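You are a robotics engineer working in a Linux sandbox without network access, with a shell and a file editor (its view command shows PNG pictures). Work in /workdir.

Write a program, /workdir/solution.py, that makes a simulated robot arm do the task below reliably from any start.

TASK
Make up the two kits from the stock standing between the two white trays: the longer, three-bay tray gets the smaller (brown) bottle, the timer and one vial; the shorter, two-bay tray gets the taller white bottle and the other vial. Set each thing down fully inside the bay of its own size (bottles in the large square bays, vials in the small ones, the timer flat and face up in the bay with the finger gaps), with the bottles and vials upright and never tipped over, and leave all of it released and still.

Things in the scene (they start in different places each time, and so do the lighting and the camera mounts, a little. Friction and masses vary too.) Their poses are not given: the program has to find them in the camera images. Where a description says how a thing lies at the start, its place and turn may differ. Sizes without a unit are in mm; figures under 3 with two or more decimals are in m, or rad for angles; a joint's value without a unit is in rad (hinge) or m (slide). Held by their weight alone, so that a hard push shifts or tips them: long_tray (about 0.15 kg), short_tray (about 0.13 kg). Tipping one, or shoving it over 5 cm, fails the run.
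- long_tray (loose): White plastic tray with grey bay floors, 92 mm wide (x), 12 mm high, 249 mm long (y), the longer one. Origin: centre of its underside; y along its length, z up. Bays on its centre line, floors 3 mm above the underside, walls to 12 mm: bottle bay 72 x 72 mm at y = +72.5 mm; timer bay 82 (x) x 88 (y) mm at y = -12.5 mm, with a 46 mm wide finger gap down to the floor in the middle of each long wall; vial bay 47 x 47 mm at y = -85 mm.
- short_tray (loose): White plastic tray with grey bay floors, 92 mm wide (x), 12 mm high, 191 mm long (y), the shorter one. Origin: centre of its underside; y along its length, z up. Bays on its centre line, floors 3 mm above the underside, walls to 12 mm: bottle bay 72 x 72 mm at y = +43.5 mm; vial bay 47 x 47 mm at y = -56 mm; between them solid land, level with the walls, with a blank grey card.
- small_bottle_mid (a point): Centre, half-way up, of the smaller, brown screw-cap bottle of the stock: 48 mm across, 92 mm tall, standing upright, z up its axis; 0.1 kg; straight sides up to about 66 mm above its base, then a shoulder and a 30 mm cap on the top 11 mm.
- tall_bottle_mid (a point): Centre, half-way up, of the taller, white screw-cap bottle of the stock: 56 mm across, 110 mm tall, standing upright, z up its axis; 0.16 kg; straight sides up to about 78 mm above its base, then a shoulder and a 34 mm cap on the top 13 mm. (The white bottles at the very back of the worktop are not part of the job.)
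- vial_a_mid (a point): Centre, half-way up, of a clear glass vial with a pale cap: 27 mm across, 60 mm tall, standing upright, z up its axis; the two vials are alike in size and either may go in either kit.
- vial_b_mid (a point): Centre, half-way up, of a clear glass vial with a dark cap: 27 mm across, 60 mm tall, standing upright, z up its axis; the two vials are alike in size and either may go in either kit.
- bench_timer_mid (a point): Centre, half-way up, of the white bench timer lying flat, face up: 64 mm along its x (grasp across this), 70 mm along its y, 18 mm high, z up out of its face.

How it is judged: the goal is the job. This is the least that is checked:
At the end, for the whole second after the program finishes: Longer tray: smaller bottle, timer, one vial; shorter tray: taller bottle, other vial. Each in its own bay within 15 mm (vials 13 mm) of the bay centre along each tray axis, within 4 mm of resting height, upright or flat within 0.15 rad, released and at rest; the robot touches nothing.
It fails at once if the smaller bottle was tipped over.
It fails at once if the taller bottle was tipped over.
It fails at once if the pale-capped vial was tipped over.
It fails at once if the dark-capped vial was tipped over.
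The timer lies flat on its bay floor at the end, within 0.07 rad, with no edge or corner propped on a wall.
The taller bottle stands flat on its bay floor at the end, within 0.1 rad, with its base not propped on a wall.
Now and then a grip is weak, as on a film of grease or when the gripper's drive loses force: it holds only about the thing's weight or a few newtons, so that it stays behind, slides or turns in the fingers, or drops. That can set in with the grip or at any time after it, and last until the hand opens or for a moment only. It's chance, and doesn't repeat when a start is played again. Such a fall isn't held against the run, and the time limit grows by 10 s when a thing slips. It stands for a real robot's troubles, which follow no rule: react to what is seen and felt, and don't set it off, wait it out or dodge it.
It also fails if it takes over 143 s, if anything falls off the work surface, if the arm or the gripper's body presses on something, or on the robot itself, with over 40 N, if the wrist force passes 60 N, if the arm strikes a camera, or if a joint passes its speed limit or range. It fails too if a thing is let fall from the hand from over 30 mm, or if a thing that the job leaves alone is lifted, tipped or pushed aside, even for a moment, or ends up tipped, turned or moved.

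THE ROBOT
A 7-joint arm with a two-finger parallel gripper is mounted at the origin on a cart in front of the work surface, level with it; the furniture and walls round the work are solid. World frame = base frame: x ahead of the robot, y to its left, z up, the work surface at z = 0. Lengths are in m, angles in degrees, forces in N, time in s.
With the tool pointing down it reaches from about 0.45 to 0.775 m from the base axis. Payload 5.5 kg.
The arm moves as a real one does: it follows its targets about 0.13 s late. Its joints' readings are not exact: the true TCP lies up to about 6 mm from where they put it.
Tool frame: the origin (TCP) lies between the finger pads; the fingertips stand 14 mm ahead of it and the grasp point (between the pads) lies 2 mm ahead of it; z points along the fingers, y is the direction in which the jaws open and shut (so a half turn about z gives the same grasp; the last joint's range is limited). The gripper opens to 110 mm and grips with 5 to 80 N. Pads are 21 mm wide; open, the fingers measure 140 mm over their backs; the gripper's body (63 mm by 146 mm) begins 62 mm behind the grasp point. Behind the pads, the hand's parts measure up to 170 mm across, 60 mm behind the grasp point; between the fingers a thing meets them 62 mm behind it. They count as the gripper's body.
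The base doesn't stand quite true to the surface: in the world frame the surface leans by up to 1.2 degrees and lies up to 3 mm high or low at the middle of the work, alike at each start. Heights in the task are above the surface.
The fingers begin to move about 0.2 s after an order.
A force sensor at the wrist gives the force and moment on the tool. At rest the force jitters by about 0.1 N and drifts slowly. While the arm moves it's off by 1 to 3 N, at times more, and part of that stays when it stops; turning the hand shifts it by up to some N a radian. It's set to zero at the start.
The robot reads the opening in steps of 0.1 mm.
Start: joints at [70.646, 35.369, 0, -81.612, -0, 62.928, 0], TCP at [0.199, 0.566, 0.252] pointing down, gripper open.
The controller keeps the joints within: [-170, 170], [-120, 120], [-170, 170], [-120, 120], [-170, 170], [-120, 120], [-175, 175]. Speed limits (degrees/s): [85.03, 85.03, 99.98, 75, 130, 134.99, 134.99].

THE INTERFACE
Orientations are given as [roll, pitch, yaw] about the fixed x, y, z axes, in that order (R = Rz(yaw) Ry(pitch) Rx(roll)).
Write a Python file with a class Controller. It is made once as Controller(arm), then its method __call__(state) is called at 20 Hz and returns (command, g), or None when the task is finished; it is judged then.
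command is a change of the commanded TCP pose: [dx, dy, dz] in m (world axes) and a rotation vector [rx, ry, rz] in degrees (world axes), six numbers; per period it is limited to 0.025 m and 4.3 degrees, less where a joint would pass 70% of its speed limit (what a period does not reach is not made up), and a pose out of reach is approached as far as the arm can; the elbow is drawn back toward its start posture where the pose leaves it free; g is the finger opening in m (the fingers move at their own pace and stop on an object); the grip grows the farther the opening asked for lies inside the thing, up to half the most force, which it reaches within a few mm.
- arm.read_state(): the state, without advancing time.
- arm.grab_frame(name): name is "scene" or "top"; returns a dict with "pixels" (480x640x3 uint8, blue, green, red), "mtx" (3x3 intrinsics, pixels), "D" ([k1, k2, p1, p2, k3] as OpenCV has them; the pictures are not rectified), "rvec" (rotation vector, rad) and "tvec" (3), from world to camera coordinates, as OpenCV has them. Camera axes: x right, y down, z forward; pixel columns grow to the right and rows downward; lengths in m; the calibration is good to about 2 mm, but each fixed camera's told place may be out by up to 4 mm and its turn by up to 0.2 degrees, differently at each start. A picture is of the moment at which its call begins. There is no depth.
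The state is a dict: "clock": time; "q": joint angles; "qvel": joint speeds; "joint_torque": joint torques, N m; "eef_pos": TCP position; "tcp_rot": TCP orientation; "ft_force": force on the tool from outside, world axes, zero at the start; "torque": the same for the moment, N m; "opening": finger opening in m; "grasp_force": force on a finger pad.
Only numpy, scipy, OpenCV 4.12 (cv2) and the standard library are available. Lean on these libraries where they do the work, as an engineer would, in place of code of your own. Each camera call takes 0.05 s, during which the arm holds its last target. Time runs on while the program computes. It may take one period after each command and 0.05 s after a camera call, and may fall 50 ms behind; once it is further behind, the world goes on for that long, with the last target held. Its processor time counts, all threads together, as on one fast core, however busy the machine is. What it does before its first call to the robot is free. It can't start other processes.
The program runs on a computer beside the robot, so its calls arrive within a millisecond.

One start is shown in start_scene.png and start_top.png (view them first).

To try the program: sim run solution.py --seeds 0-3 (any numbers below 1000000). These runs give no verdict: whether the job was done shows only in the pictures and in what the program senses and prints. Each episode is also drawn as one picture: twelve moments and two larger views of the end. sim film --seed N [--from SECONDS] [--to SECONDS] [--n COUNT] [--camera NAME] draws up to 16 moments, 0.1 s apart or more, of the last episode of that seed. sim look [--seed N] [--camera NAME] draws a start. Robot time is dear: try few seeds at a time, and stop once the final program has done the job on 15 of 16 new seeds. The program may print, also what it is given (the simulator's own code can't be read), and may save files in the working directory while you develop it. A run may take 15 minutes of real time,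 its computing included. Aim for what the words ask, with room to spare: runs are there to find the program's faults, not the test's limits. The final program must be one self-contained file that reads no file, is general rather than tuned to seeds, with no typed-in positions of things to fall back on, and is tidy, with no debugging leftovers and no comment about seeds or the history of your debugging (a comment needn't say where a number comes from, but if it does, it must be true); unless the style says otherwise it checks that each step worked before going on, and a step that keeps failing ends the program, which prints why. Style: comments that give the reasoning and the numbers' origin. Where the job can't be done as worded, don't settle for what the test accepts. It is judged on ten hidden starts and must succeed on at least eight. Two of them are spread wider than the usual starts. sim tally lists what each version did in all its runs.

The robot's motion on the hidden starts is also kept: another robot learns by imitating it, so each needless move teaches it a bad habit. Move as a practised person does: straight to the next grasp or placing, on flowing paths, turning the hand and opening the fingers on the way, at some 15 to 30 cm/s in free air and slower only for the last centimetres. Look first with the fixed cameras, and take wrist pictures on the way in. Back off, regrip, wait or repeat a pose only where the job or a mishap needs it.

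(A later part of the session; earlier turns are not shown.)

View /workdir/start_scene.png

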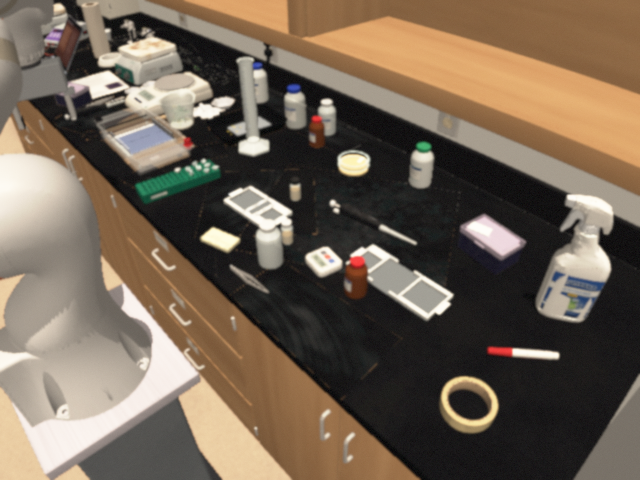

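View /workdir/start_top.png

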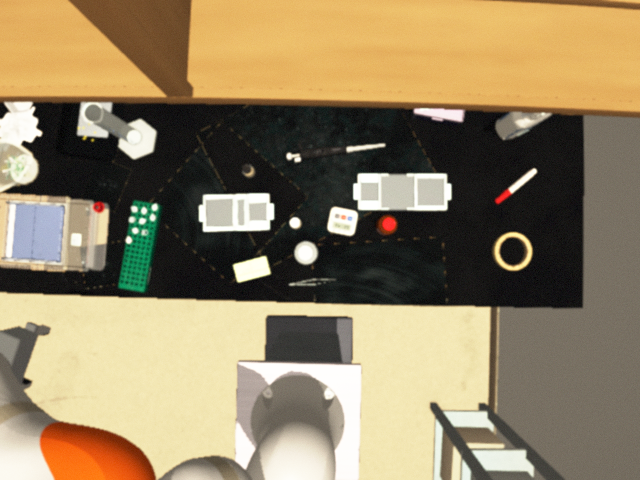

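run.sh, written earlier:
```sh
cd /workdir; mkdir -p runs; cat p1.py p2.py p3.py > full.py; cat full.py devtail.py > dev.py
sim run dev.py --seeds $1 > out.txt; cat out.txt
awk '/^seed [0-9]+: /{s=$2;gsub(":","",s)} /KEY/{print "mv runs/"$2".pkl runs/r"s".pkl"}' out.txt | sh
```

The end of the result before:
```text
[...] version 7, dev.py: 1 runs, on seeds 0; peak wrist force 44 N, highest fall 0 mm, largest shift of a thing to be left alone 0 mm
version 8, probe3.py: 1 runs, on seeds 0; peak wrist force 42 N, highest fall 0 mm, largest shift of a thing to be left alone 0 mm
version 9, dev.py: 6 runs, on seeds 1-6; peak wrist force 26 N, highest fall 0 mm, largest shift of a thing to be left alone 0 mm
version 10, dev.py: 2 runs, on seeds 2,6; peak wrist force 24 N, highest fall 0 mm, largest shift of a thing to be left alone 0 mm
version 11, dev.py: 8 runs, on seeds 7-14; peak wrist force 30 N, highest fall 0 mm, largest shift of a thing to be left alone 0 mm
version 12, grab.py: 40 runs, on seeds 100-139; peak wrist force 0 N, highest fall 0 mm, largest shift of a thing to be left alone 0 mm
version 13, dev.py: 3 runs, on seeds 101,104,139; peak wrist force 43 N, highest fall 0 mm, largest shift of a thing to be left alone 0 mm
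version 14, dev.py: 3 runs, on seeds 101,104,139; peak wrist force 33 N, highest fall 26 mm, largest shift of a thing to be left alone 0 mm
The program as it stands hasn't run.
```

```bash
cd /workdir && sed -n 308,495p solution.py
```

```bash
cd /workdir && sed -n 758,1090p solution.py
```

```bash
cd /workdir && sed -n 1090,1440p solution.py; cat run.sh
```

```text
    for yaw in angles:
        score = cv2.matchTemplate(plan, paint(offsets @ rot_z(yaw)[:2, :2]).astype(np.float32), cv2.TM_CCORR)
        _, top, _, (j, i) = cv2.minMaxLoc(score)
        if top > best[0]:
            best = (top, grid[i, j, :2].copy(), yaw)
    return best


def within(local, half):
    return np.all(np.abs(local) <= half, axis=-1)


def white_in_ring(half, ring):
    """Pattern scoring 1 for a light rectangle with a dark surround."""
    def paint(local):
        inner = within(local, half)
        outer = within(local, half + ring) & ~within(local, half + 3 * MM)
        return inner / inner.sum() - 0.7 * outer / outer.sum()
    return paint


def find_tray(tray, top, known):
    """Move the tray to its best place outside the known parts. Returns a score of at most 1."""
    grid = bench_grid(4 * MM, tray.height)
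    light = ramp(top.value, 60, 110) * (1 - top.mask(known, 1))
    area, tray.xy, tray.yaw = best_match(sample(light, top.project(grid)), grid, white_in_ring(tray.half, 22 * MM),
                                         0.15, np.radians(np.arange(-90, 90, 5)))
    fit = top.align(tray.placed_parts(), reach=3, pivot=top.project(tray.origin()))
    return area * fit.support if fit else 0.0


def find_trays(trays, top):
    """The short tray with something light beside it can pass for the long one, so try the long tray
    in its two best places and keep the pair that fits best. Returns the poorer tray's score."""
    long_tray, short_tray = trays
    pairs, tried = [], []
    for _ in range(2):
        score = find_tray(long_tray, top, tried)
        tried = long_tray.placed_parts()
        pairs.append(((score, find_tray(short_tray, top, tried)), [(t.xy, t.yaw) for t in trays]))
    scores, poses = max(pairs, key=lambda pair: sum(pair[0]))
    for tray, pose in zip(trays, poses):
        tray.xy, tray.yaw = pose
    return min(scores)


def orient_tray(tray, views):
    """Settle which end is which: white land flanks the vial bay, grey floor fills the other end.
    Comparing flank with middle at each end keeps a shadow from deciding it."""
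    y, size, _ = tray.bays["vial"]
    spots = np.array([[[x, y + d, 0.008] for d in np.linspace(-size / 4, size / 4, 7)] for x in (-0.03, 0, 0.03)])
    contrast = []
    for flip in (0, np.pi):
        points = spots @ rot_z(tray.yaw + flip).T + tray.origin()
        grey = [sample(v.bgr, v.project(points)).mean(-1) + 1 for v in views]
        contrast.append(sum(np.median(g[::2] / g[1]) for g in grey))
    if contrast[1] > contrast[0]:
        tray.yaw = wrap(tray.yaw + np.pi)


def guess_timer(timer, views, known):
    """The timer is the one light patch with a red and a blue button. Returns [(score, xy, yaw)]."""
    top = views[0]
    grid = bench_grid(2 * MM, timer.height)
    uv = top.project(grid)
    b, g, r = np.moveaxis(sample(top.bgr, uv).astype(np.float32), -1, 0)
    light = ramp(sample(top.value, uv), 60, 110)
    near = lambda m: cv2.dilate(cv2.GaussianBlur(m, (0, 0), 1), np.ones((23, 23), np.uint8))
    red, blue = (r - (g + b) / 2) * ramp(g, 40, 70), (b - r) * light
    score = ramp(np.minimum(near(red), near(blue)), 10, 40) * cv2.blur(light, (31, 31))
    score *= 1 - sample(top.mask(known), uv)
    i, j = np.unravel_index(score.argmax(), score.shape)
    window = np.s_[max(i - 35, 0):i + 36, max(j - 35, 0):j + 36]
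    local = grid[window][..., :2] - grid[i, j, :2]
    face = np.hypot(*np.moveaxis(local, -1, 0)) < 0.03
    spot = lambda m: local.reshape(-1, 2)[np.argmax(cv2.GaussianBlur(m[window], (0, 0), 1.5) * face)]
    row = spot(blue) - spot(red)
    # The buttons lie in a row along the timer's y; the outline then gives the exact turn.
    angles = np.arctan2(row[0], -row[1]) + np.radians(np.arange(-24, 25, 4))
    _, xy, yaw = best_match(light[window], grid[window], white_in_ring(MM * np.array([32, 35]), 9 * MM), 0.06, angles)
    return [(score[i, j], xy, yaw)]


def colour_maps(view):
    """Per-pixel scores from 0 to 1 for a few colour classes; the limits suit the lightings seen."""
    b, g, r = np.moveaxis(view.bgr.astype(np.float32), -1, 0)
    smooth = cv2.blur(view.value, (3, 3))
    # The bench's own brightness, glare included, is what an opening leaves. A narrow one, just wider
    # than a vial, follows glare best; a bottle needs a wide one.
    lift, wide_lift = (view.value - np.minimum(cv2.morphologyEx(smooth, cv2.MORPH_OPEN, np.ones((n, n), np.uint8)), 85)
                       for n in (21, 61))
    low = np.minimum(np.minimum(b, g), r)
    greyness, red = low / (view.value + 1), r - np.maximum(g, b)
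    return {"lit": ramp(lift, 20, 50), "dark": 1 - ramp(lift, 35, 75), "unlit": 1 - ramp(lift, 25, 55),
            "white": ramp(low, 90, 150) * ramp(greyness, 0.6, 0.75),
            "pale": ramp(wide_lift, 40, 75) * ramp(greyness, 0.4, 0.55),
            "red": ramp(red, 40, 80), "brown": ramp(red, 10, 25)}


def probes(item, camera):
    """What to expect around an upright flask: (colour, points) with the points given as
    (toward the camera, sideways, up) from its base."""
    r, a = item.width / 2, np.linspace(0, 2 * np.pi, 12, endpoint=False)
    ring = lambda radius, z: np.c_[radius * np.cos(a), radius * np.sin(a), z + 0 * a]
    cap, side = {"brown bottle": ("red", "brown"), "white bottle": ("white", "pale"),
                 "pale vial": ("white", "pale"), "dark vial": ("dark", "pale")}[item.name]
    lid = cap, ring(0.22 * item.cap, item.height)
    if camera == "top":
        around = ring(r + 7 * MM, np.where(np.cos(a) > 0.1, 0, item.shoulder))
        if cap == "dark":
            return [("lit", ring(r - 2 * MM, 0.7 * item.shoulder)[np.cos(a) > -0.6]), lid, ("unlit", around)]
        return [lid, (side, ring(0.8 * r, item.shoulder)), ("unlit", around)]
    heights = item.shoulder * np.array([0.15, 0.4, 0.65, 0.9])
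    front = np.array([[0.8 * r, s * r, z] for s in (-0.6, 0, 0.6) for z in heights])
    around = np.array([[0, s * (r + 7 * MM), z] for s in (-1, 1) for z in heights] + [[r + 0.012, 0, 0]])
    return [lid, (side, front), ("unlit", around)]


def guess_flask(item, views, known):
    """Score every place on the bench by the flask's colours in both pictures. Returns the best few as
    (score, xy, yaw)."""
    places = bench_grid(3 * MM, 0.0).reshape(-1, 3)
    total = np.ones(len(places))
    for view in views:
        taken = view.mask(known, 1)
        toward = (view.centre - places) * [1, 1, 0]
        toward /= np.linalg.norm(toward, axis=1, keepdims=True)
        frames = np.stack([toward, np.cross(UP, toward), np.broadcast_to(UP, toward.shape)], 1)
        for colour, points in probes(item, view.name):
            # Pixels that belong to something else say little either way.
            unknown = 0.8 if colour == "unlit" or view.name == "scene" else 0.3
            image = np.where(taken, np.float32(unknown), view.colours[colour])
            uv = view.project(places[:, None] + points @ frames)
            share = np.concatenate([sample(image, uv[k:k + 30000]).mean(1) for k in range(0, len(uv), 30000)])
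            total *= share
            keep = total >= min(0.05, total.max())
            places, total, frames = places[keep], total[keep], frames[keep]
    guesses = []
    while len(total) and len(guesses) < 6:
        guesses.append((total.max(), places[total.argmax(), :2], 0.0))
        apart = np.linalg.norm(places[:, :2] - guesses[-1][1], axis=1) > 0.02
        places, total = places[apart], total[apart]
    return guesses


def marks(item):
    """Spots that tell an upright or face-up item from anything else, as (point, colour test): the top
    of a cap, or the timer's red and blue buttons where pictures show them."""
    redness = lambda c: (c[..., 2] - c[..., :2].max(-1)) / (c.max(-1) + 20)
    if not item.round:
        blueness = lambda c: (c[..., 0] - c[..., 2]) / (c.max(-1) + 20)
        return [([0.0116, 0, item.height], lambda c: ramp(redness(c), 0.05, 0.2)),
                ([0.0116, -0.017, item.height], lambda c: ramp(blueness(c), 0.0, 0.12))]
    test = {"brown bottle": lambda c: ramp(redness(c), 0.2, 0.45),
            "dark vial": lambda c: 1 - ramp(c.max(-1), 75, 115)}.get(item.name, lambda c: ramp(c.min(-1), 70, 110))
    return [([0, 0, item.height], test)]


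def likeness(view, item, offsets, hiders, least_visible=0.55):
    """How much the picture looks like the item at each small offset from its place, on the bench or
    on a tray; None if the hiders cover much of it."""
    parts = item.placed_parts()
    points, normals = view.outline(parts, hiders)
    if len(points) < least_visible * len(view.outline(parts)[0]):
        return None
    middle = item.origin() + item.height / 2 * UP
    points = points + (view.project(middle + offsets) - view.project(middle))[:, None]
    # Edges that the empty trays showed already prove nothing.
    weight = 1.05 - view.first.contrast(points, normals) * sample(view.first.on_tray, points)
    score = np.sum(weight * view.contrast(points, normals) ** 2, 1) / (weight.sum(1) + 0.05 * len(normals))
    hidden = view.mask(hiders)
    for point, test in marks(item):
        at = item.origin() + rot_z(item.yaw) @ point
        if not sample(hidden, view.project(at[None]))[0]:
            score *= 0.4 + 0.6 * test(sample(view.bgr, view.project(at + offsets)).astype(np.float32))
    return score


def has_slid(view, parts, hiders):
    """Whether a held thing's lower edge shows more clearly further down than where it should be.
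    Only edges against the bench count: a tray behind it has plenty of its own."""
    points, normals = view.outline(parts, hiders)
    points, normals = (a[normals[:, 1] > 0.5] for a in (points, normals))
    if len(points) < 6:
        return False
    slides, middle = np.arange(-4, 34), parts[0].mean(0)
    points = points + (view.project(middle - MM * np.outer(slides, UP)) - view.project(middle))[:, None]
    here, below = points[slides <= 4], points[slides >= 9]
```

```text

    def blocks(self, points):
        """Whether these points force the carry into a detour."""
        line = np.linspace(self.item.xy, self.goal, 25)
        tall = points[points[:, 2] > CARRY]
        return len(tall) > 0 and cdist(line, tall[:, :2]).min() < self.item.width / 2 + 0.03

    def best(self, present):
        """The cheapest way, given the keys of the obstacles that are there at the time."""
        least = lambda rooms: np.min([rooms[k] for k in (None, *present)], axis=0)
        pick = np.array([crowding(least(r)) + crowding(g) for r, g in zip(self.pick_room, self.gaps)])
        cost = self.base + pick[:, :, None] + crowding(least(self.place_room))
        g, i, j, t = np.unravel_index(cost.argmin(), cost.shape)
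        place = self.place[j, t].copy()
        place[3] = self.pick[i, t, 3] + self.turns[i, j]
        detours = sum(self.in_the_way[key] * (1.8 if key[1] is None else 3.5) for key in present)
        total = cost.min() + np.linalg.norm(self.goal - self.item.xy) / 0.2 + detours
        return Plan(total, self.item, self.tray, self.pick[i, t].copy(), place, self.widths[i], self.gaps[g],
                    self.item.yaw - self.pick[i, t, 3], place[2] - self.place[0, t, 2])


def plan_job(todo, fixed, hand_xy, camera):
    """The order, vial assignment and grasps of least cost. `todo` maps each item to its possible trays."""
    obstacles = {None: fixed}
    for item, trays in todo.items():
        obstacles[item, None] = top_points(item)
        for tray in trays:
            obstacles[item, tray] = top_points(item, tray.bay_centre(item.bay), FLOOR, tray.yaw)
    transfers = [Transfer(item, tray, {k: v for k, v in obstacles.items() if not k or k[0] is not item}, camera)
                 for item, trays in todo.items() for tray in trays]

    @functools.cache
    def options(done):
        left = [item for item in todo if all(item is not d for d, _ in done)]
        return [(t, t.best([*done, *((item, None) for item in left if item is not t.item)])) for t in transfers
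                if t.item in left and all((d.bay, tray) != (t.item.bay, t.tray) for d, tray in done)]

    @functools.cache
    def rest(done, at):
        best = (np.inf if len(done) < len(todo) else 0.0, [])
        for transfer, plan in options(done):
            cost, later = rest(done | {(plan.item, plan.tray)}, tuple(transfer.goal))
            cost += plan.cost + np.linalg.norm(plan.item.xy - at) / 0.25
            if cost < best[0]:
                best = (cost, [plan, *later])
        return best

    return rest(frozenset(), tuple(hand_xy))[1]


def nearest_half_turn(plan, yaw):
    """Of the equal grasps half a turn apart, the nearest that keeps the last joint in range."""
    choices = []
    for k in range(-4, 5):
        pick, place = (p * [1, 1, 1, 1, (-1) ** k] + [0, 0, 0, k * np.pi, 0] for p in (plan.pick, plan.place))
        wound = max(abs(np.arctan2(p[1], p[0]) - p[3]) for p in (pick, place))
        cost = abs(pick[3] - yaw) + 100 * max(wound - LAST_JOINT, 0)
        choices.append((cost, plan._replace(pick=pick, place=place, turn=plan.turn - k * np.pi)))
    return min(choices, key=lambda c: c[0])[1]


# ---------------------------------------------------------------- paths
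PERIOD = 0.05


def ramp_time(distance, speed, accel):
    return distance / speed + speed / accel if distance > speed ** 2 / accel else 2 * np.sqrt(distance / accel)


def ease(t, duration, blend):
    """0 to 1 over `duration`: the speed rises and falls in half cosines that last `blend`."""
    duration = max(duration, 1e-3)
    blend = min(blend, duration / 2)
    t = np.clip(t, 0, duration)
    rising = lambda s: np.where(s < blend, s / 2 - blend / (2 * np.pi) * np.sin(np.pi * s / blend), s - blend / 2)
    return np.where(t < duration / 2, rising(t), duration - blend - rising(duration - t)) / (duration - blend)


class Route:
    """Rise, cross and descend as three overlapping strokes: the lowest, straightest and most rounded
    that keeps its distance from everything."""

    def __init__(self, start, goal, openings, points, load=None, lowest=0.0, speed=0.28, straight_up=False):
        self.start, self.goal, self.openings, self.load, self.speed = start, goal, openings, load, speed
        self.points = points[cdist(points[:, :2], np.linspace(start[:2], goal[:2], 10)).min(1) < 0.22]
        # Whatever is close at either end anyway may stay nearly that close.
        ends = clearance([start, goal], openings, self.points, load).min(0)
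        raised = np.array([start, goal]) * [1, 1, 0, 1, 1] + [0, 0, 0.09, 0, 0]
        ends[-2:] = np.minimum(ends[-2:], clearance(raised, openings, self.points[:0]).min(0))
        self.need = np.minimum(ends - 1.5 * MM, 8 * MM if load else 14 * MM)
        lowest = max(lowest, start[2], goal[2])
        if not self.find_crossing(lowest):
            self.need = np.minimum(self.need, 4 * MM)
            if not self.find_crossing(lowest):
                raise Failure(f"no clear way to {np.round(goal[:3], 3)}")
        # A load is mostly up, its grip proven, before it moves sideways.
        self.find_timing(1.0 if straight_up else 0.6 if load else 0.0)

    def curve(self, bends):
        """A cubic from start to goal whose inner control points are pushed sideways."""
        a, b = self.start[:2], self.goal[:2]
        side = np.array([a[1] - b[1], b[0] - a[0]]) / max(np.linalg.norm(b - a), 1e-6)
        u = np.linspace(0, 1, 40)[:, None]
        xy = a + (b - a) * u + 3 * u * (1 - u) * ((1 - u) * bends[0] + u * bends[1]) * side
        return xy, np.r_[0, np.cumsum(np.linalg.norm(np.diff(xy, axis=0), axis=1) + 1e-9)]

    def crossing(self, s, z):
        xy, arc = self.track
        angles = self.start[3:] + np.outer(s, self.goal[3:] - self.start[3:])
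        return np.c_[np.interp(s * arc[-1], arc, xy[:, 0]), np.interp(s * arc[-1], arc, xy[:, 1]), z + 0 * s, angles]

    def free(self, poses, opening):
        near = np.append(self.points[:, 2] > poses[:, 2].min() - (0.08 if self.load else 0.035), [True, True])
        return np.all(clearance(poses, opening, self.points[near[:-2]], self.load) >= self.need[near])

    def find_crossing(self, lowest):
        # Height costs an empty hand only time; with a load it is how far the thing could fall.
        price = 7.0 if self.load else 1.0
        bends = (-0.22, -0.12, -0.05, 0, 0.05, 0.12, 0.22)
        tracks = [self.curve((a, b)) for a in bends for b in bends if self.load or a * b >= 0]
        tries = [(track[1][-1] + price * rise, rise, k) for k, track in enumerate(tracks)
                 for rise in np.arange(0, 0.14, 0.013)]
        s = np.linspace(0, 1, 25)
        for _, rise, k in sorted(tries):
            self.track, self.height = tracks[k], lowest + rise
            poses = self.crossing(s, self.height)
            if self.free(poses, self.openings[0]) and (self.load or self.free(poses, self.openings[1])):
                return True
        return False

    def find_timing(self, rise_first):
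        """Start across as early, and start down as early, as the clearances allow."""
        turn = np.abs(self.goal[3:] - self.start[3:]).sum()
        self.cross_time = max(ramp_time(self.track[1][-1], self.speed, 0.55), ramp_time(turn, 1.1, 2.5))
        self.up_time = ramp_time(self.height - self.start[2], 0.25, 0.7)
        quickest = self.down_time = ramp_time(self.height - self.goal[2], 0.22, 0.3 if self.load else 0.6)
        self.overlap = 0.0
        for lead in [*np.arange(rise_first * self.up_time, self.up_time, PERIOD), self.up_time]:
            self.lead = lead
            if self.free_between(0, self.up_time):
                break
        end = self.lead + self.cross_time
        # An empty hand may sink all along the way; a load stays at its carrying height. Either way
        # the last quarter second is straight down.
        longest = min(quickest - 0.25 if self.load else 1.8, end - self.up_time, self.cross_time)
        for overlap in [*np.arange(longest, 0, -1.5 * PERIOD), 0.0]:
            self.overlap, self.down_time = overlap, max(quickest, overlap + 0.25)
            if self.free_between(end - self.overlap, end):
                break

    def free_between(self, t0, t1):
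        t = np.linspace(t0, t1, 3 + int((t1 - t0) / 0.04))
        return self.free(self.poses(t), self.opening(t))

    @property
    def descent_start(self):
        return self.lead + self.cross_time - self.overlap

    @property
    def duration(self):
        return max(self.descent_start + self.down_time, self.lead + self.cross_time, self.up_time)

    def progress(self, t):
        return ease(t - self.lead, self.cross_time, 0.5)

    def poses(self, t):
        t = np.atleast_1d(t)
        z = (self.start[2] + (self.height - self.start[2]) * ease(t, self.up_time, 0.35)
             + (self.goal[2] - self.height) * ease(t - self.descent_start, self.down_time, 0.6))
        return self.crossing(self.progress(t), z)

    def opening(self, t):
        """The fingers change over once the hand is up."""
        return np.where(t < self.up_time, *self.openings)


# ---------------------------------------------------------------- the job
# A sound grip reads 40 N on a pad. Weak grips show as less, with friction as low as 0.04, so below
# these forces (some 30 times the weight) a thing is not trusted to stay.
FIRM = 36
SAFE_PAD_FORCE = {"brown bottle": 30, "white bottle": FIRM, "pale vial": 10, "dark vial": 10, "timer": 20}
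HOVER = 2.5 * MM  # a set-down slows to a creep this far above the expected floor
CREEP = 0.014     # m/s
MAX_TRIES = 5     # grips per item


class Held:
    """An item in the hand, by the arm's readings at the moment of the grip."""

    def __init__(self, plan, q, p, yaw, opening):
        self.plan, self.q, self.p, self.yaw = plan, q, p, yaw
        self.firm = opening  # the opening under full force
        self.slid = False
        self.height = plan.pick[2] - plan.item.z
        self.load = plan.item, self.height, plan.turn

    def tcp_offset(self, estimator, yaw):
        """From the item's base to the TCP with the hand at this yaw, by the latest estimates."""
        return rot_z(yaw - self.yaw) @ (self.p + estimator.tcp_error(self.q, self.p) - self.plan.item.origin())

    def parts(self, estimator, view):
        yaw = tool_yaw(view.tool)
        base = view.tcp + estimator.tcp_error(view.q, view.tcp) - self.tcp_offset(estimator, yaw)
        return [part @ rot_z(yaw + self.plan.turn).T + base for part in self.plan.item.parts]


class Controller:
    """The job is written as generators that yield one (command, opening) per control period."""

    # Share of each of the last steps that the arm has still to make (fitted to recorded moves).
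    LAG = np.array([0.97, 0.72, 0.37, 0.16, 0.08, 0.03, 0.03])
    JOINT_SPEED = np.radians([85, 85, 100, 75, 130, 135, 135])

    def __init__(self, arm):
        self.arm = arm
        self.trays, self.items = make_bodies()
        self.estimator = Estimator(self.trays + self.items)
        self.read(arm.read_state())
        self.pose = np.r_[self.p, tool_yaw(self.R), 0.0]                    # where the true TCP is wanted
        self.target_p, self.target_R = self.p, self.R                       # the arm's own target
        self.bias = np.zeros(3)                                             # TCP error now allowed for
        self.steps = deque([np.zeros(6)] * len(self.LAG), len(self.LAG))
        self.step_time = self.now
        self.g = min(self.state["opening"], 0.11)
        self.first = {}                                                     # each camera's first picture
        self.placed = {}                                                    # item: tray
        self.unconfirmed = set()                                            # placed, not yet seen there
        self.felt = set()                                                   # felt to stand on the bay floor
        self.unseen = []                                                    # felt there, but looked for in vain
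        self.doubtful = None                                                # an item to look for
        self.tries = Counter()
        self.program = self.job()

    def __call__(self, state):
        self.read(state)
        try:
            return next(self.program, None)
        except Failure as failure:
            print(f"Stopped: {failure}")
            return None

    def read(self, state):
        self.state, self.now, self.q = state, state["clock"], np.asarray(state["q"])
        self.p = BENCH_R.T @ (np.asarray(state["eef_pos"]) - BENCH_T)
        self.R = BENCH_R.T @ Rotation.from_euler("xyz", state["tcp_rot"], degrees=True).as_matrix()
        self.force = np.asarray(state["ft_force"])

    # ---- moving

    def step_to(self, pose):
        p, R = pose[:3] - self.bias, tool_rotation(pose)
        return np.r_[p - self.target_p, cv2.Rodrigues(R @ self.target_R.T)[0].ravel()]

    def overload(self, step):
        """A step as a share of what one period allows; the arm would drop anything beyond 1."""
        joints = np.linalg.pinv(jacobian(self.q, self.p).T) @ step
        return max(np.abs(joints / self.JOINT_SPEED).max() / (0.66 * PERIOD),
                   np.linalg.norm(step[:3]) / 0.0245, np.linalg.norm(step[3:]) / np.radians(4.2))

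    def command(self, pose):
        for _ in range(min(round((self.now - self.step_time) / PERIOD) - 1, len(self.LAG))):
            self.steps.appendleft(np.zeros(6))
        # The arm's target cannot be read, only summed up. Should the arm be far from where its lag
        # explains, part of a step was dropped, and the sum is put right.
        pending = self.LAG @ np.array(self.steps)
        lost_p = self.p + pending[:3] - self.target_p
        lost_R = cv2.Rodrigues(self.R @ self.target_R.T)[0].ravel() + pending[3:]
        setting_down = 0.3 < self.state["grasp_force"] < FIRM  # contact also holds the arm back
        if np.linalg.norm(lost_p) > (2 * MM if setting_down else 0.4 * MM + 0.12 * np.abs(self.steps)[:, :3].max()):
            self.target_p = self.target_p + 0.3 * lost_p
        if np.linalg.norm(lost_R) > np.radians(0.7):
            self.target_R = cv2.Rodrigues(0.3 * lost_R)[0] @ self.target_R
        step = self.step_to(pose)
        step /= max(self.overload(step), 1)
        self.pose, self.step_time = pose, self.now
        self.target_p, self.target_R = self.target_p + step[:3], cv2.Rodrigues(step[3:])[0] @ self.target_R
        self.steps.appendleft(step)
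        return np.r_[BENCH_R @ step[:3], np.degrees(BENCH_R @ step[3:])], float(self.g)

    def hold(self, seconds):
        for _ in range(round(seconds / PERIOD)):
            yield self.command(self.pose)

    def halt(self, share=0.0, rise=0.0):
        """Pull the target back toward the arm, leaving it `share` of the way it still had to go."""
        here = self.p + self.bias
        return self.command(np.r_[here + share * (self.pose[:3] - here) + rise * UP, self.pose[3:]])

    def obstacles(self, without=None):
        return np.vstack([self.clutter] + [top_points(b) for b in self.trays + self.items if b is not without])

    def follow(self, route, goal_now, pictures, look):
        """Yield (time along the route, pose) for each period, calling look() at the times in `pictures`.
        The goal and the TCP error follow the estimate as those pictures improve it, and the clock
        slows where a step would be too large for the arm."""
        self.read(self.arm.read_state())  # planning may have taken time
        t, shift, pictures = 0.0, np.zeros(3), deque(pictures)
        while True:
            pause = 0
            if pictures and t >= pictures[0]:
                pictures.popleft()
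                look()
                pause += 1
            # A picture costs a period; the steps on either side of it make that up.
            pause += bool(pictures) and t + 1.01 * PERIOD * (1 + 0.5 * pause) >= pictures[0]
            dt = PERIOD * (1 + 0.5 * pause)
            if t > route.lead:
                shift += 0.25 * (goal_now() - route.goal[:3] - shift)
                self.bias += 0.25 * (self.estimator.tcp_error(self.q, self.p) - self.bias)
            at = lambda s: route.poses(s)[0] + np.r_[shift * route.progress(s), 0, 0]
            t += dt / max(self.overload(self.step_to(at(t + dt))), 1)
            yield t, at(t)

    def travel(self, route, pictures=(), goal_now=None, early=0.0):
        """Move the empty hand, ending `early` seconds before the route does or when a picture raises a
        doubt. Returns the poses that remain."""
        path = self.follow(route, goal_now or (lambda: route.goal[:3]), pictures, self.look_in_passing)
        doubt = self.doubtful
        for t, pose in path:
            if self.doubtful is not doubt:
                yield self.halt(share=1.0)
                break
            self.g = route.opening(t)
            yield self.command(pose)
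            if t >= route.duration - early:
                break
        return (pose for _, pose in path)

    # ---- looking

    def picture(self, name):
        self.read(self.arm.read_state())
        view = self.estimator.sync(View(name, self.arm.grab_frame(name)))
```

```text
        view = self.estimator.sync(View(name, self.arm.grab_frame(name)))
        view.first = self.first.setdefault(name, view)
        view.q, view.tcp, view.tool, view.opening = self.q, self.p, self.R, self.state["opening"]
        self.read(self.arm.read_state())
        return view

    def hand_in(self, view):
        tcp = view.tcp + self.estimator.tcp_error(view.q, view.tcp)
        return [part @ view.tool.T + tcp for part in hand_parts(view.opening)]

    def robot_in(self, view):
        return self.hand_in(view) + arm_parts(view.q)

    def in_front(self, view, body):
        distance = lambda b: np.linalg.norm(b.origin() + b.height / 2 * UP - view.centre)
        return [p for item in self.items if item is not body and item.xy is not None
                and (isinstance(body, Tray) or distance(item) < distance(body)) for p in item.placed_parts()]

    def measure(self, body, views, top_reach=3, scene_reach=2):
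        """Refine a body's place: the top view on its own first, then both views into the filter."""
        top, scene = views
        hiders = lambda view: self.in_front(view, body) + self.robot_in(view)
        for reach in (top_reach, 1):
            self.estimator.place(body)
            seen = self.estimator.see_body(top, body, hiders(top), reach)
        self.estimator.see_body(scene, body, hiders(scene), scene_reach)
        self.estimator.sync(top)
        return seen

    def survey(self):
        """Find everything, large things first: each one found explains pixels that could mislead the
        search for the next, and the trays line the two cameras up with each other."""
        views = self.picture("top"), self.picture("scene")
        if find_trays(self.trays, views[0]) < 0.35:
            raise Failure("cannot find both trays")
        for tray in self.trays:
            orient_tray(tray, views)
            self.estimator.place(tray)
        for tray in self.trays:
            # The cameras' stated errors allow their pictures to disagree by some 7 pixels.
            if not self.measure(tray, views, scene_reach=7):
                raise Failure(f"cannot measure the {tray.name}")
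        known = [part for tray in self.trays for part in tray.placed_parts()]
        for view in views:
            view.on_tray = view.mask(known, 2)
        for item in self.items:
            if self.search_bench(item, views, known) < 0.15:
                raise Failure(f"cannot find the {item.name}")
            self.estimator.place(item)
            known += item.placed_parts()
        for item in self.items:
            self.measure(item, views)
        self.clutter = find_clutter(views[0], self.trays + self.items)

    def look_in_passing(self):
        view = self.picture("scene")
        self.estimator.see_hand(view)
        self.confirm(view)

    def confirm(self, view):
        """Check on the things set down so far. Filled bays score 0.4 to 0.9, empty ones mostly under
        0.2; in between, or if the view is blocked, the question stays open."""
        for item in [item for item in self.items if item in self.unconfirmed]:
            score = likeness(view, item, square_of_offsets(6 * MM, 2 * MM), self.in_front(view, item) + self.robot_in(view))
            if score is not None and score.max() > 0.38:
                self.unconfirmed.remove(item)
            elif score is not None and score.max() < 0.2:
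                self.doubtful = item

    def search_near(self, item, views, reach, step, turns):
        """Move the item to where it best fits both pictures near its present place; returns the fit."""
        offsets = square_of_offsets(reach, step)
        for other in self.items:
            if other is not item and other.xy is not None:
                offsets = offsets[np.linalg.norm(item.xy + offsets[:, :2] - other.xy, axis=1) > 0.025]
        if len(offsets) == 0:
            return 0.0
        best = (0.0, item.xy, item.yaw)
        for yaw in item.yaw + np.radians([0] if item.round else turns):
            item.yaw = yaw
            scores = [likeness(v, item, offsets, self.in_front(v, item) + self.robot_in(v)) for v in views]
            scores = [s for s in scores if s is not None]
            if scores:
                score = np.prod(scores, axis=0) ** (1 / len(scores))
                if score.max() > best[0]:
                    best = (score.max(), item.xy + offsets[score.argmax(), :2], item.yaw)
        fit, item.xy, item.yaw = best
        item.z = support_height(item, self.trays)
        return fit

    def search_bench(self, item, views, known):
        """Move the item to the best place on the whole bench; returns its score. Colours propose places
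        and outlines, which glare and shadow change less, decide between them."""
        ranked = []
        for colours, xy, yaw in (guess_flask if item.round else guess_timer)(item, views, known):
            item.xy, item.z, item.yaw = xy, 0.0, yaw
            ranked.append((colours * self.search_near(item, views, 3 * MM, 1.5 * MM, [0]), item.xy, item.yaw))
        score, item.xy, item.yaw = max(ranked, key=lambda r: r[0])
        item.z = 0.0
        return score

    def look_again(self):
        """Swing the arm out of both cameras' way and find the doubtful item, and the trays it may have
        knocked. The scene camera stands to the right, so the arm goes left."""
        item = self.doubtful
        bearing = np.arctan2(item.xy[1], item.xy[0]) + np.radians(35)
        yaw = np.clip(self.pose[3], bearing - LAST_JOINT, bearing + LAST_JOINT)
        aside = np.array([0.47 * np.cos(bearing), 0.47 * np.sin(bearing), 0.17, yaw, 0.0])
        # The item's place is uncertain, so the hand leaves straight up.
        yield from self.travel(Route(self.pose, aside, (self.g, self.g), self.obstacles(), straight_up=True))
        yield from self.hold(0.1)
        views = top, _ = self.picture("top"), self.picture("scene")
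        for tray in self.trays:
            parts = tray.placed_parts()
            if len(top.outline(parts, self.robot_in(top))[0]) > 0.75 * len(top.outline(parts)[0]):
                self.measure(tray, views, top_reach=8)
        for other, tray in self.placed.items():
            other.xy = tray.bay_centre(other.bay)
            self.estimator.place(other, 3 * MM)
        expected = item.xy, item.z, item.yaw
        found = self.relocate(item, views)
        if not found and item not in self.felt:
            raise Failure(f"the {item.name} is nowhere to be seen upright")
        if found:
            self.placed.pop(item, None)
            for tray in self.homes(item):
                if tray.holds(item):
                    self.placed[item] = tray
        else:
            self.unseen.append(item.name)  # the touch may be right, so the rest is still worth doing
            item.xy, item.z, item.yaw = expected
            self.estimator.place(item, 3 * MM)
        self.unconfirmed.discard(item)
        self.doubtful = None

    def relocate(self, item, views):
        """Search round the place where the item was let go, then the whole bench. Upright things fit
        from 0.55 on a tray and about 0.9 on the bench; lying ones and look-alikes less."""
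        self.search_near(item, views, 0.06, 3 * MM, np.arange(-40, 41, 8))
        if self.search_near(item, views, 9 * MM, 1 * MM, np.arange(-6, 7, 2)) < 0.52:
            known = [p for b in self.trays + self.items if b is not item for p in b.placed_parts()]
            self.search_bench(item, views, known + self.robot_in(views[0]))
            if self.search_near(item, views, 9 * MM, 1 * MM, np.arange(-6, 7, 2)) < 0.75:
                return False
        self.estimator.place(item, 3 * MM)
        if item.z == 0:
            self.measure(item, views, top_reach=2)
        return True

    # ---- the steps of the job

    def homes(self, item):
        long_tray, short_tray = self.trays
        trays = {"brown bottle": [long_tray], "timer": [long_tray], "white bottle": [short_tray]}.get(item.name, self.trays)
        return [t for t in trays if all((other.bay, at) != (item.bay, t) for other, at in self.placed.items())]

    def plan(self):
        todo = {item: self.homes(item) for item in self.items if item not in self.placed}
        fixed = np.vstack([self.clutter] + [top_points(b) for b in self.trays + list(self.placed)])
        return plan_job(todo, fixed, self.pose[:2], self.first["scene"].centre)

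    def approach(self, plan):
        """Go to the grasp. One picture checks the last set-down as the hand leaves it; later ones line
        the hand up with the cameras. The fingers answer 0.2 s late, so the grip takes over early."""
        opening = plan.width + 2 * plan.gap
        if clearance(plan.pick, opening, self.obstacles(without=plan.item)).min() < 1 * MM:
            raise Failure(f"no room for the hand at the {plan.item.name}")
        route = Route(self.pose, plan.pick, (self.g, opening), self.obstacles())
        last = route.duration - 0.65
        pictures = [min(route.up_time + 0.1, last - 0.3), last] if self.placed else [last - 0.9, last - 0.45, last]
        return (yield from self.travel(route, pictures, lambda: np.r_[plan.item.xy, plan.pick[2]], early=0.15))

    def grip(self, plan, arrival):
        """Close at 5 cm/s a finger, gently enough to centre a vial, while the arm makes its last
        millimetres. Returns whether something of the right width is between the pads."""
        shut, pressing = plan.width - 6 * MM, 0
        for _ in range(round(1.1 / PERIOD)):
            pressing += self.state["grasp_force"] > 0.3
            if self.g <= shut and (self.state["grasp_force"] > FIRM or pressing > 3):
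                break
            self.g = max(self.g - 5 * MM, shut)
            pose = next(arrival, self.pose)
            yield self.command(pose if self.state["opening"] > plan.width + 3 * MM else self.pose)
        return abs(self.state["opening"] - plan.width) < 4 * MM

    def release(self, plan):
        self.g = plan.width + 2 * RELEASE_GAP
        for _ in range(round(1.0 / PERIOD)):
            if self.state["opening"] > plan.width + 2 * MM:
                return
            yield self.command(self.pose)
        raise Failure("the fingers do not open")

    def bring(self, held, base_now, yaw, lowest, watch):
        """Take the held item until its base stands at base_now(). Returns how that ended: "seated",
        "unfelt" (down, but no floor felt), "early" (met something too high), "slipping" or "gone"."""
        item = held.plan.item
        goal_now = lambda: base_now() + held.tcp_offset(self.estimator, yaw) + HOVER * UP
        route = Route(self.pose, np.r_[goal_now(), yaw, self.pose[4]], (held.plan.width,) * 2, self.obstacles(item),
                      held.load, lowest, speed=0.22)  # slow enough for a dropped flask to mostly land upright

        def look():
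            view = self.picture("scene")
            self.estimator.see_hand(view)
            others = [p for other in self.items if other is not item for p in other.placed_parts()]
            held.slid = has_slid(view, held.parts(self.estimator, view), self.hand_in(view)[1:3] + others)

        # One picture as the lift ends, one in time to correct the aim.
        pictures = [route.up_time, max(route.descent_start - 0.2, route.up_time + 0.2)] if watch else []
        rest, eased = self.force[2], False
        for t, pose in self.follow(route, goal_now, pictures, look):
            pad = self.state["grasp_force"]
            height = self.p[2] + self.bias[2] - route.goal[2] + HOVER
            if pad < 0.3:
                yield self.halt(share=0.4)
                return "gone"
            if watch and not eased and (pad < SAFE_PAD_FORCE[item.name] or held.slid):
                yield self.halt(share=0.4 if t > route.lead + 0.2 else 0.0)
                return "slipping"
            if pad > FIRM:
                held.firm = self.state["opening"]
            # Arm and bench are stiff, tens of N per mm. A grip eased to about 10 N lets the thing slide
            # instead, which limits a set-down to some 30 N. Ordered now, it takes hold on the way down.
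            if not eased and t + 0.25 > route.descent_start and (
                    not watch or route.poses(t + 0.2)[0, 2] < route.goal[2] + 0.021):
                self.g, eased = held.firm + 0.15 * MM, True
            if t < route.descent_start:
                rest += 0.2 * (self.force[2] - rest)
            elif self.force[2] - rest > (3.5 if height < 6 * MM else 6.0):
                yield self.halt(rise=0.4 * MM)
                return "seated" if height < 4.5 * MM else "early"
            # A weak grip cannot press hard enough for the floor to be felt; nor may the creep go on
            # until the fingertips, 5 mm above the timer's underside, meet it.
            if t > route.descent_start and height < (-0.5 * MM if pad < 5 else -2.5 * MM):
                yield self.halt()
                return "unfelt"
            yield self.command(pose - [0, 0, CREEP * max(t - route.duration + 0.15, 0), 0, 0])

    def landing_spot(self, held, xy):
        """The nearest piece of bare bench with room for the item and the opening fingers."""
        spots = xy + square_of_offsets(0.1, 0.01)[:, :2]
        spots = spots[np.argsort(np.linalg.norm(spots - xy, axis=1))]
        for tray in self.trays:
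            spots = spots[~within((spots - tray.xy) @ rot_z(tray.yaw)[:2, :2], tray.half)]
        spots = spots[spots[:, 0] > SEARCH_X[0] + 0.04]
        points = self.obstacles(held.plan.item)
        points = points[np.linalg.norm(points[:, :2] - xy, axis=1) < 0.22]
        poses = np.c_[spots, np.tile([held.height, *self.pose[3:]], (len(spots), 1))]
        room = clearance(poses, held.plan.width + 2 * RELEASE_GAP, points, held.load).min(1)
        return spots[np.argmax(np.minimum(room, 6 * MM))]

    def carry(self, held):
        """Take the item to its bay and let go. If the grip weakens, or the item meets something above
        the floor, put it down on the nearest safe spot instead. Returns whether it went to the bay,
        and how the set-down ended."""
        plan, item = held.plan, held.plan.item
        bay = lambda: np.r_[plan.tray.bay_centre(item.bay), FLOOR + plan.drop]
        here = lambda: self.pose[:2] - held.tcp_offset(self.estimator, self.pose[3])[:2]
        outcome = yield from self.bring(held, bay, plan.place[3], CARRY + held.height, watch=True)
        to_bay = outcome != "gone"
        if outcome in ("slipping", "early"):
            print(f"The {item.name} {'is slipping' if outcome == 'slipping' else 'stands too high'}: putting it down.")
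            just_lifted = np.linalg.norm(here() - item.xy) < 3 * MM
            spot = item.origin() if just_lifted else np.r_[self.landing_spot(held, here()), 0.0]
            to_bay = outcome == "slipping" and not just_lifted and (
                np.linalg.norm(bay()[:2] - here()) < np.linalg.norm(spot[:2] - here()) + 0.02)
            base, yaw = (bay, plan.place[3]) if to_bay else (lambda: spot, self.pose[3])
            lowest = self.pose[2] + (0.02 if outcome == "early" else 0.0)
            outcome = yield from self.bring(held, base, yaw, lowest, watch=False)
        yield from self.release(plan)
        item.xy, item.yaw = here(), self.pose[3] + plan.turn
        item.z = support_height(item, self.trays)
        self.estimator.place(item, 3 * MM)
        return to_bay, outcome

    def stands_between_fingers(self, item):
        """Whether the scene camera shows the item upright where it has just been let go."""
        view = self.picture("scene")
        score = likeness(view, item, square_of_offsets(2 * MM, 1 * MM),
                         self.in_front(view, item) + self.hand_in(view)[1:3], least_visible=0.3)
        return score is not None and score.max() > 0.5

    def transfer(self, plan, arrival):
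        """Grip, carry and set down one item. After a weak grip it is gripped afresh where it was put
        down, unless it has to be looked for first."""
        item = plan.item
        self.felt.discard(item)
        while True:
            self.tries[item] += 1
            if self.tries[item] > MAX_TRIES:
                raise Failure(f"the {item.name} could not be placed in {MAX_TRIES} tries")
            caught = yield from self.grip(plan, arrival)
            if caught and self.state["grasp_force"] > FIRM:
                held = Held(plan, self.q, self.p, self.pose[3], self.state["opening"])
                to_bay, outcome = yield from self.carry(held)
                if outcome in ("seated", "unfelt") and plan.tray.holds(item):
                    self.placed[item] = plan.tray
                    self.unconfirmed.add(item)
                    if outcome == "seated":
                        self.felt.add(item)
                    return
                caught = not to_bay and outcome != "gone" and self.stands_between_fingers(item)
                plan = plan._replace(pick=np.r_[self.pose[:2], item.z + held.height, self.pose[3:]])
            else:
                print(f"No firm grip on the {item.name}: opening again.")
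                yield from self.release(plan)
            if not caught:
                self.doubtful = item
                return
            arrival = yield from self.travel(Route(self.pose, plan.pick, (self.g, self.g), self.obstacles()), early=0.15)

    def withdraw(self):
        """Lift the fingertips 40 mm clear of what is under them, and take a last look."""
        points = self.obstacles()
        under = points[np.linalg.norm(points[:, :2] - self.pose[:2], axis=1) < 0.04, 2]
        goal = np.r_[self.pose[:2], max(under.max(initial=0) + 0.054, self.pose[2]), self.pose[3:]]
        yield from self.travel(Route(self.pose, goal, (self.g, self.g), points))
        yield from self.hold(0.1)
        for name in ("scene", "top"):
            if self.unconfirmed:
                self.confirm(self.picture(name))
        # What was neither felt nor seen in its bay is worth moving the arm for.
        self.doubtful = self.doubtful or next((i for i in self.items if i in self.unconfirmed - self.felt), None)

    def job(self):
        self.survey()
        plans = []
        while True:
            if self.doubtful:
                yield from self.look_again()
                plans = []
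            if len(self.placed) == len(self.items):
                yield from self.withdraw()
                if self.doubtful:
                    continue
                if self.unseen:
                    raise Failure(f"set down, but not to be seen upright in the bay: {', '.join(self.unseen)}")
                print("Both kits are made up.")
                return
            plans = plans or self.plan()
            plan = nearest_half_turn(plans.pop(0), self.pose[3])
            arrival = yield from self.approach(plan)
            if not self.doubtful:
                yield from self.transfer(plan, arrival)
cd /workdir; mkdir -p runs; cat p1.py p2.py p3.py > full.py; cat full.py devtail.py > dev.py
sim run dev.py --seeds $1 > out.txt; cat out.txt
awk '/^seed [0-9]+: /{s=$2;gsub(":","",s)} /KEY/{print "mv runs/"$2".pkl runs/r"s".pkl"}' out.txt | sh
```

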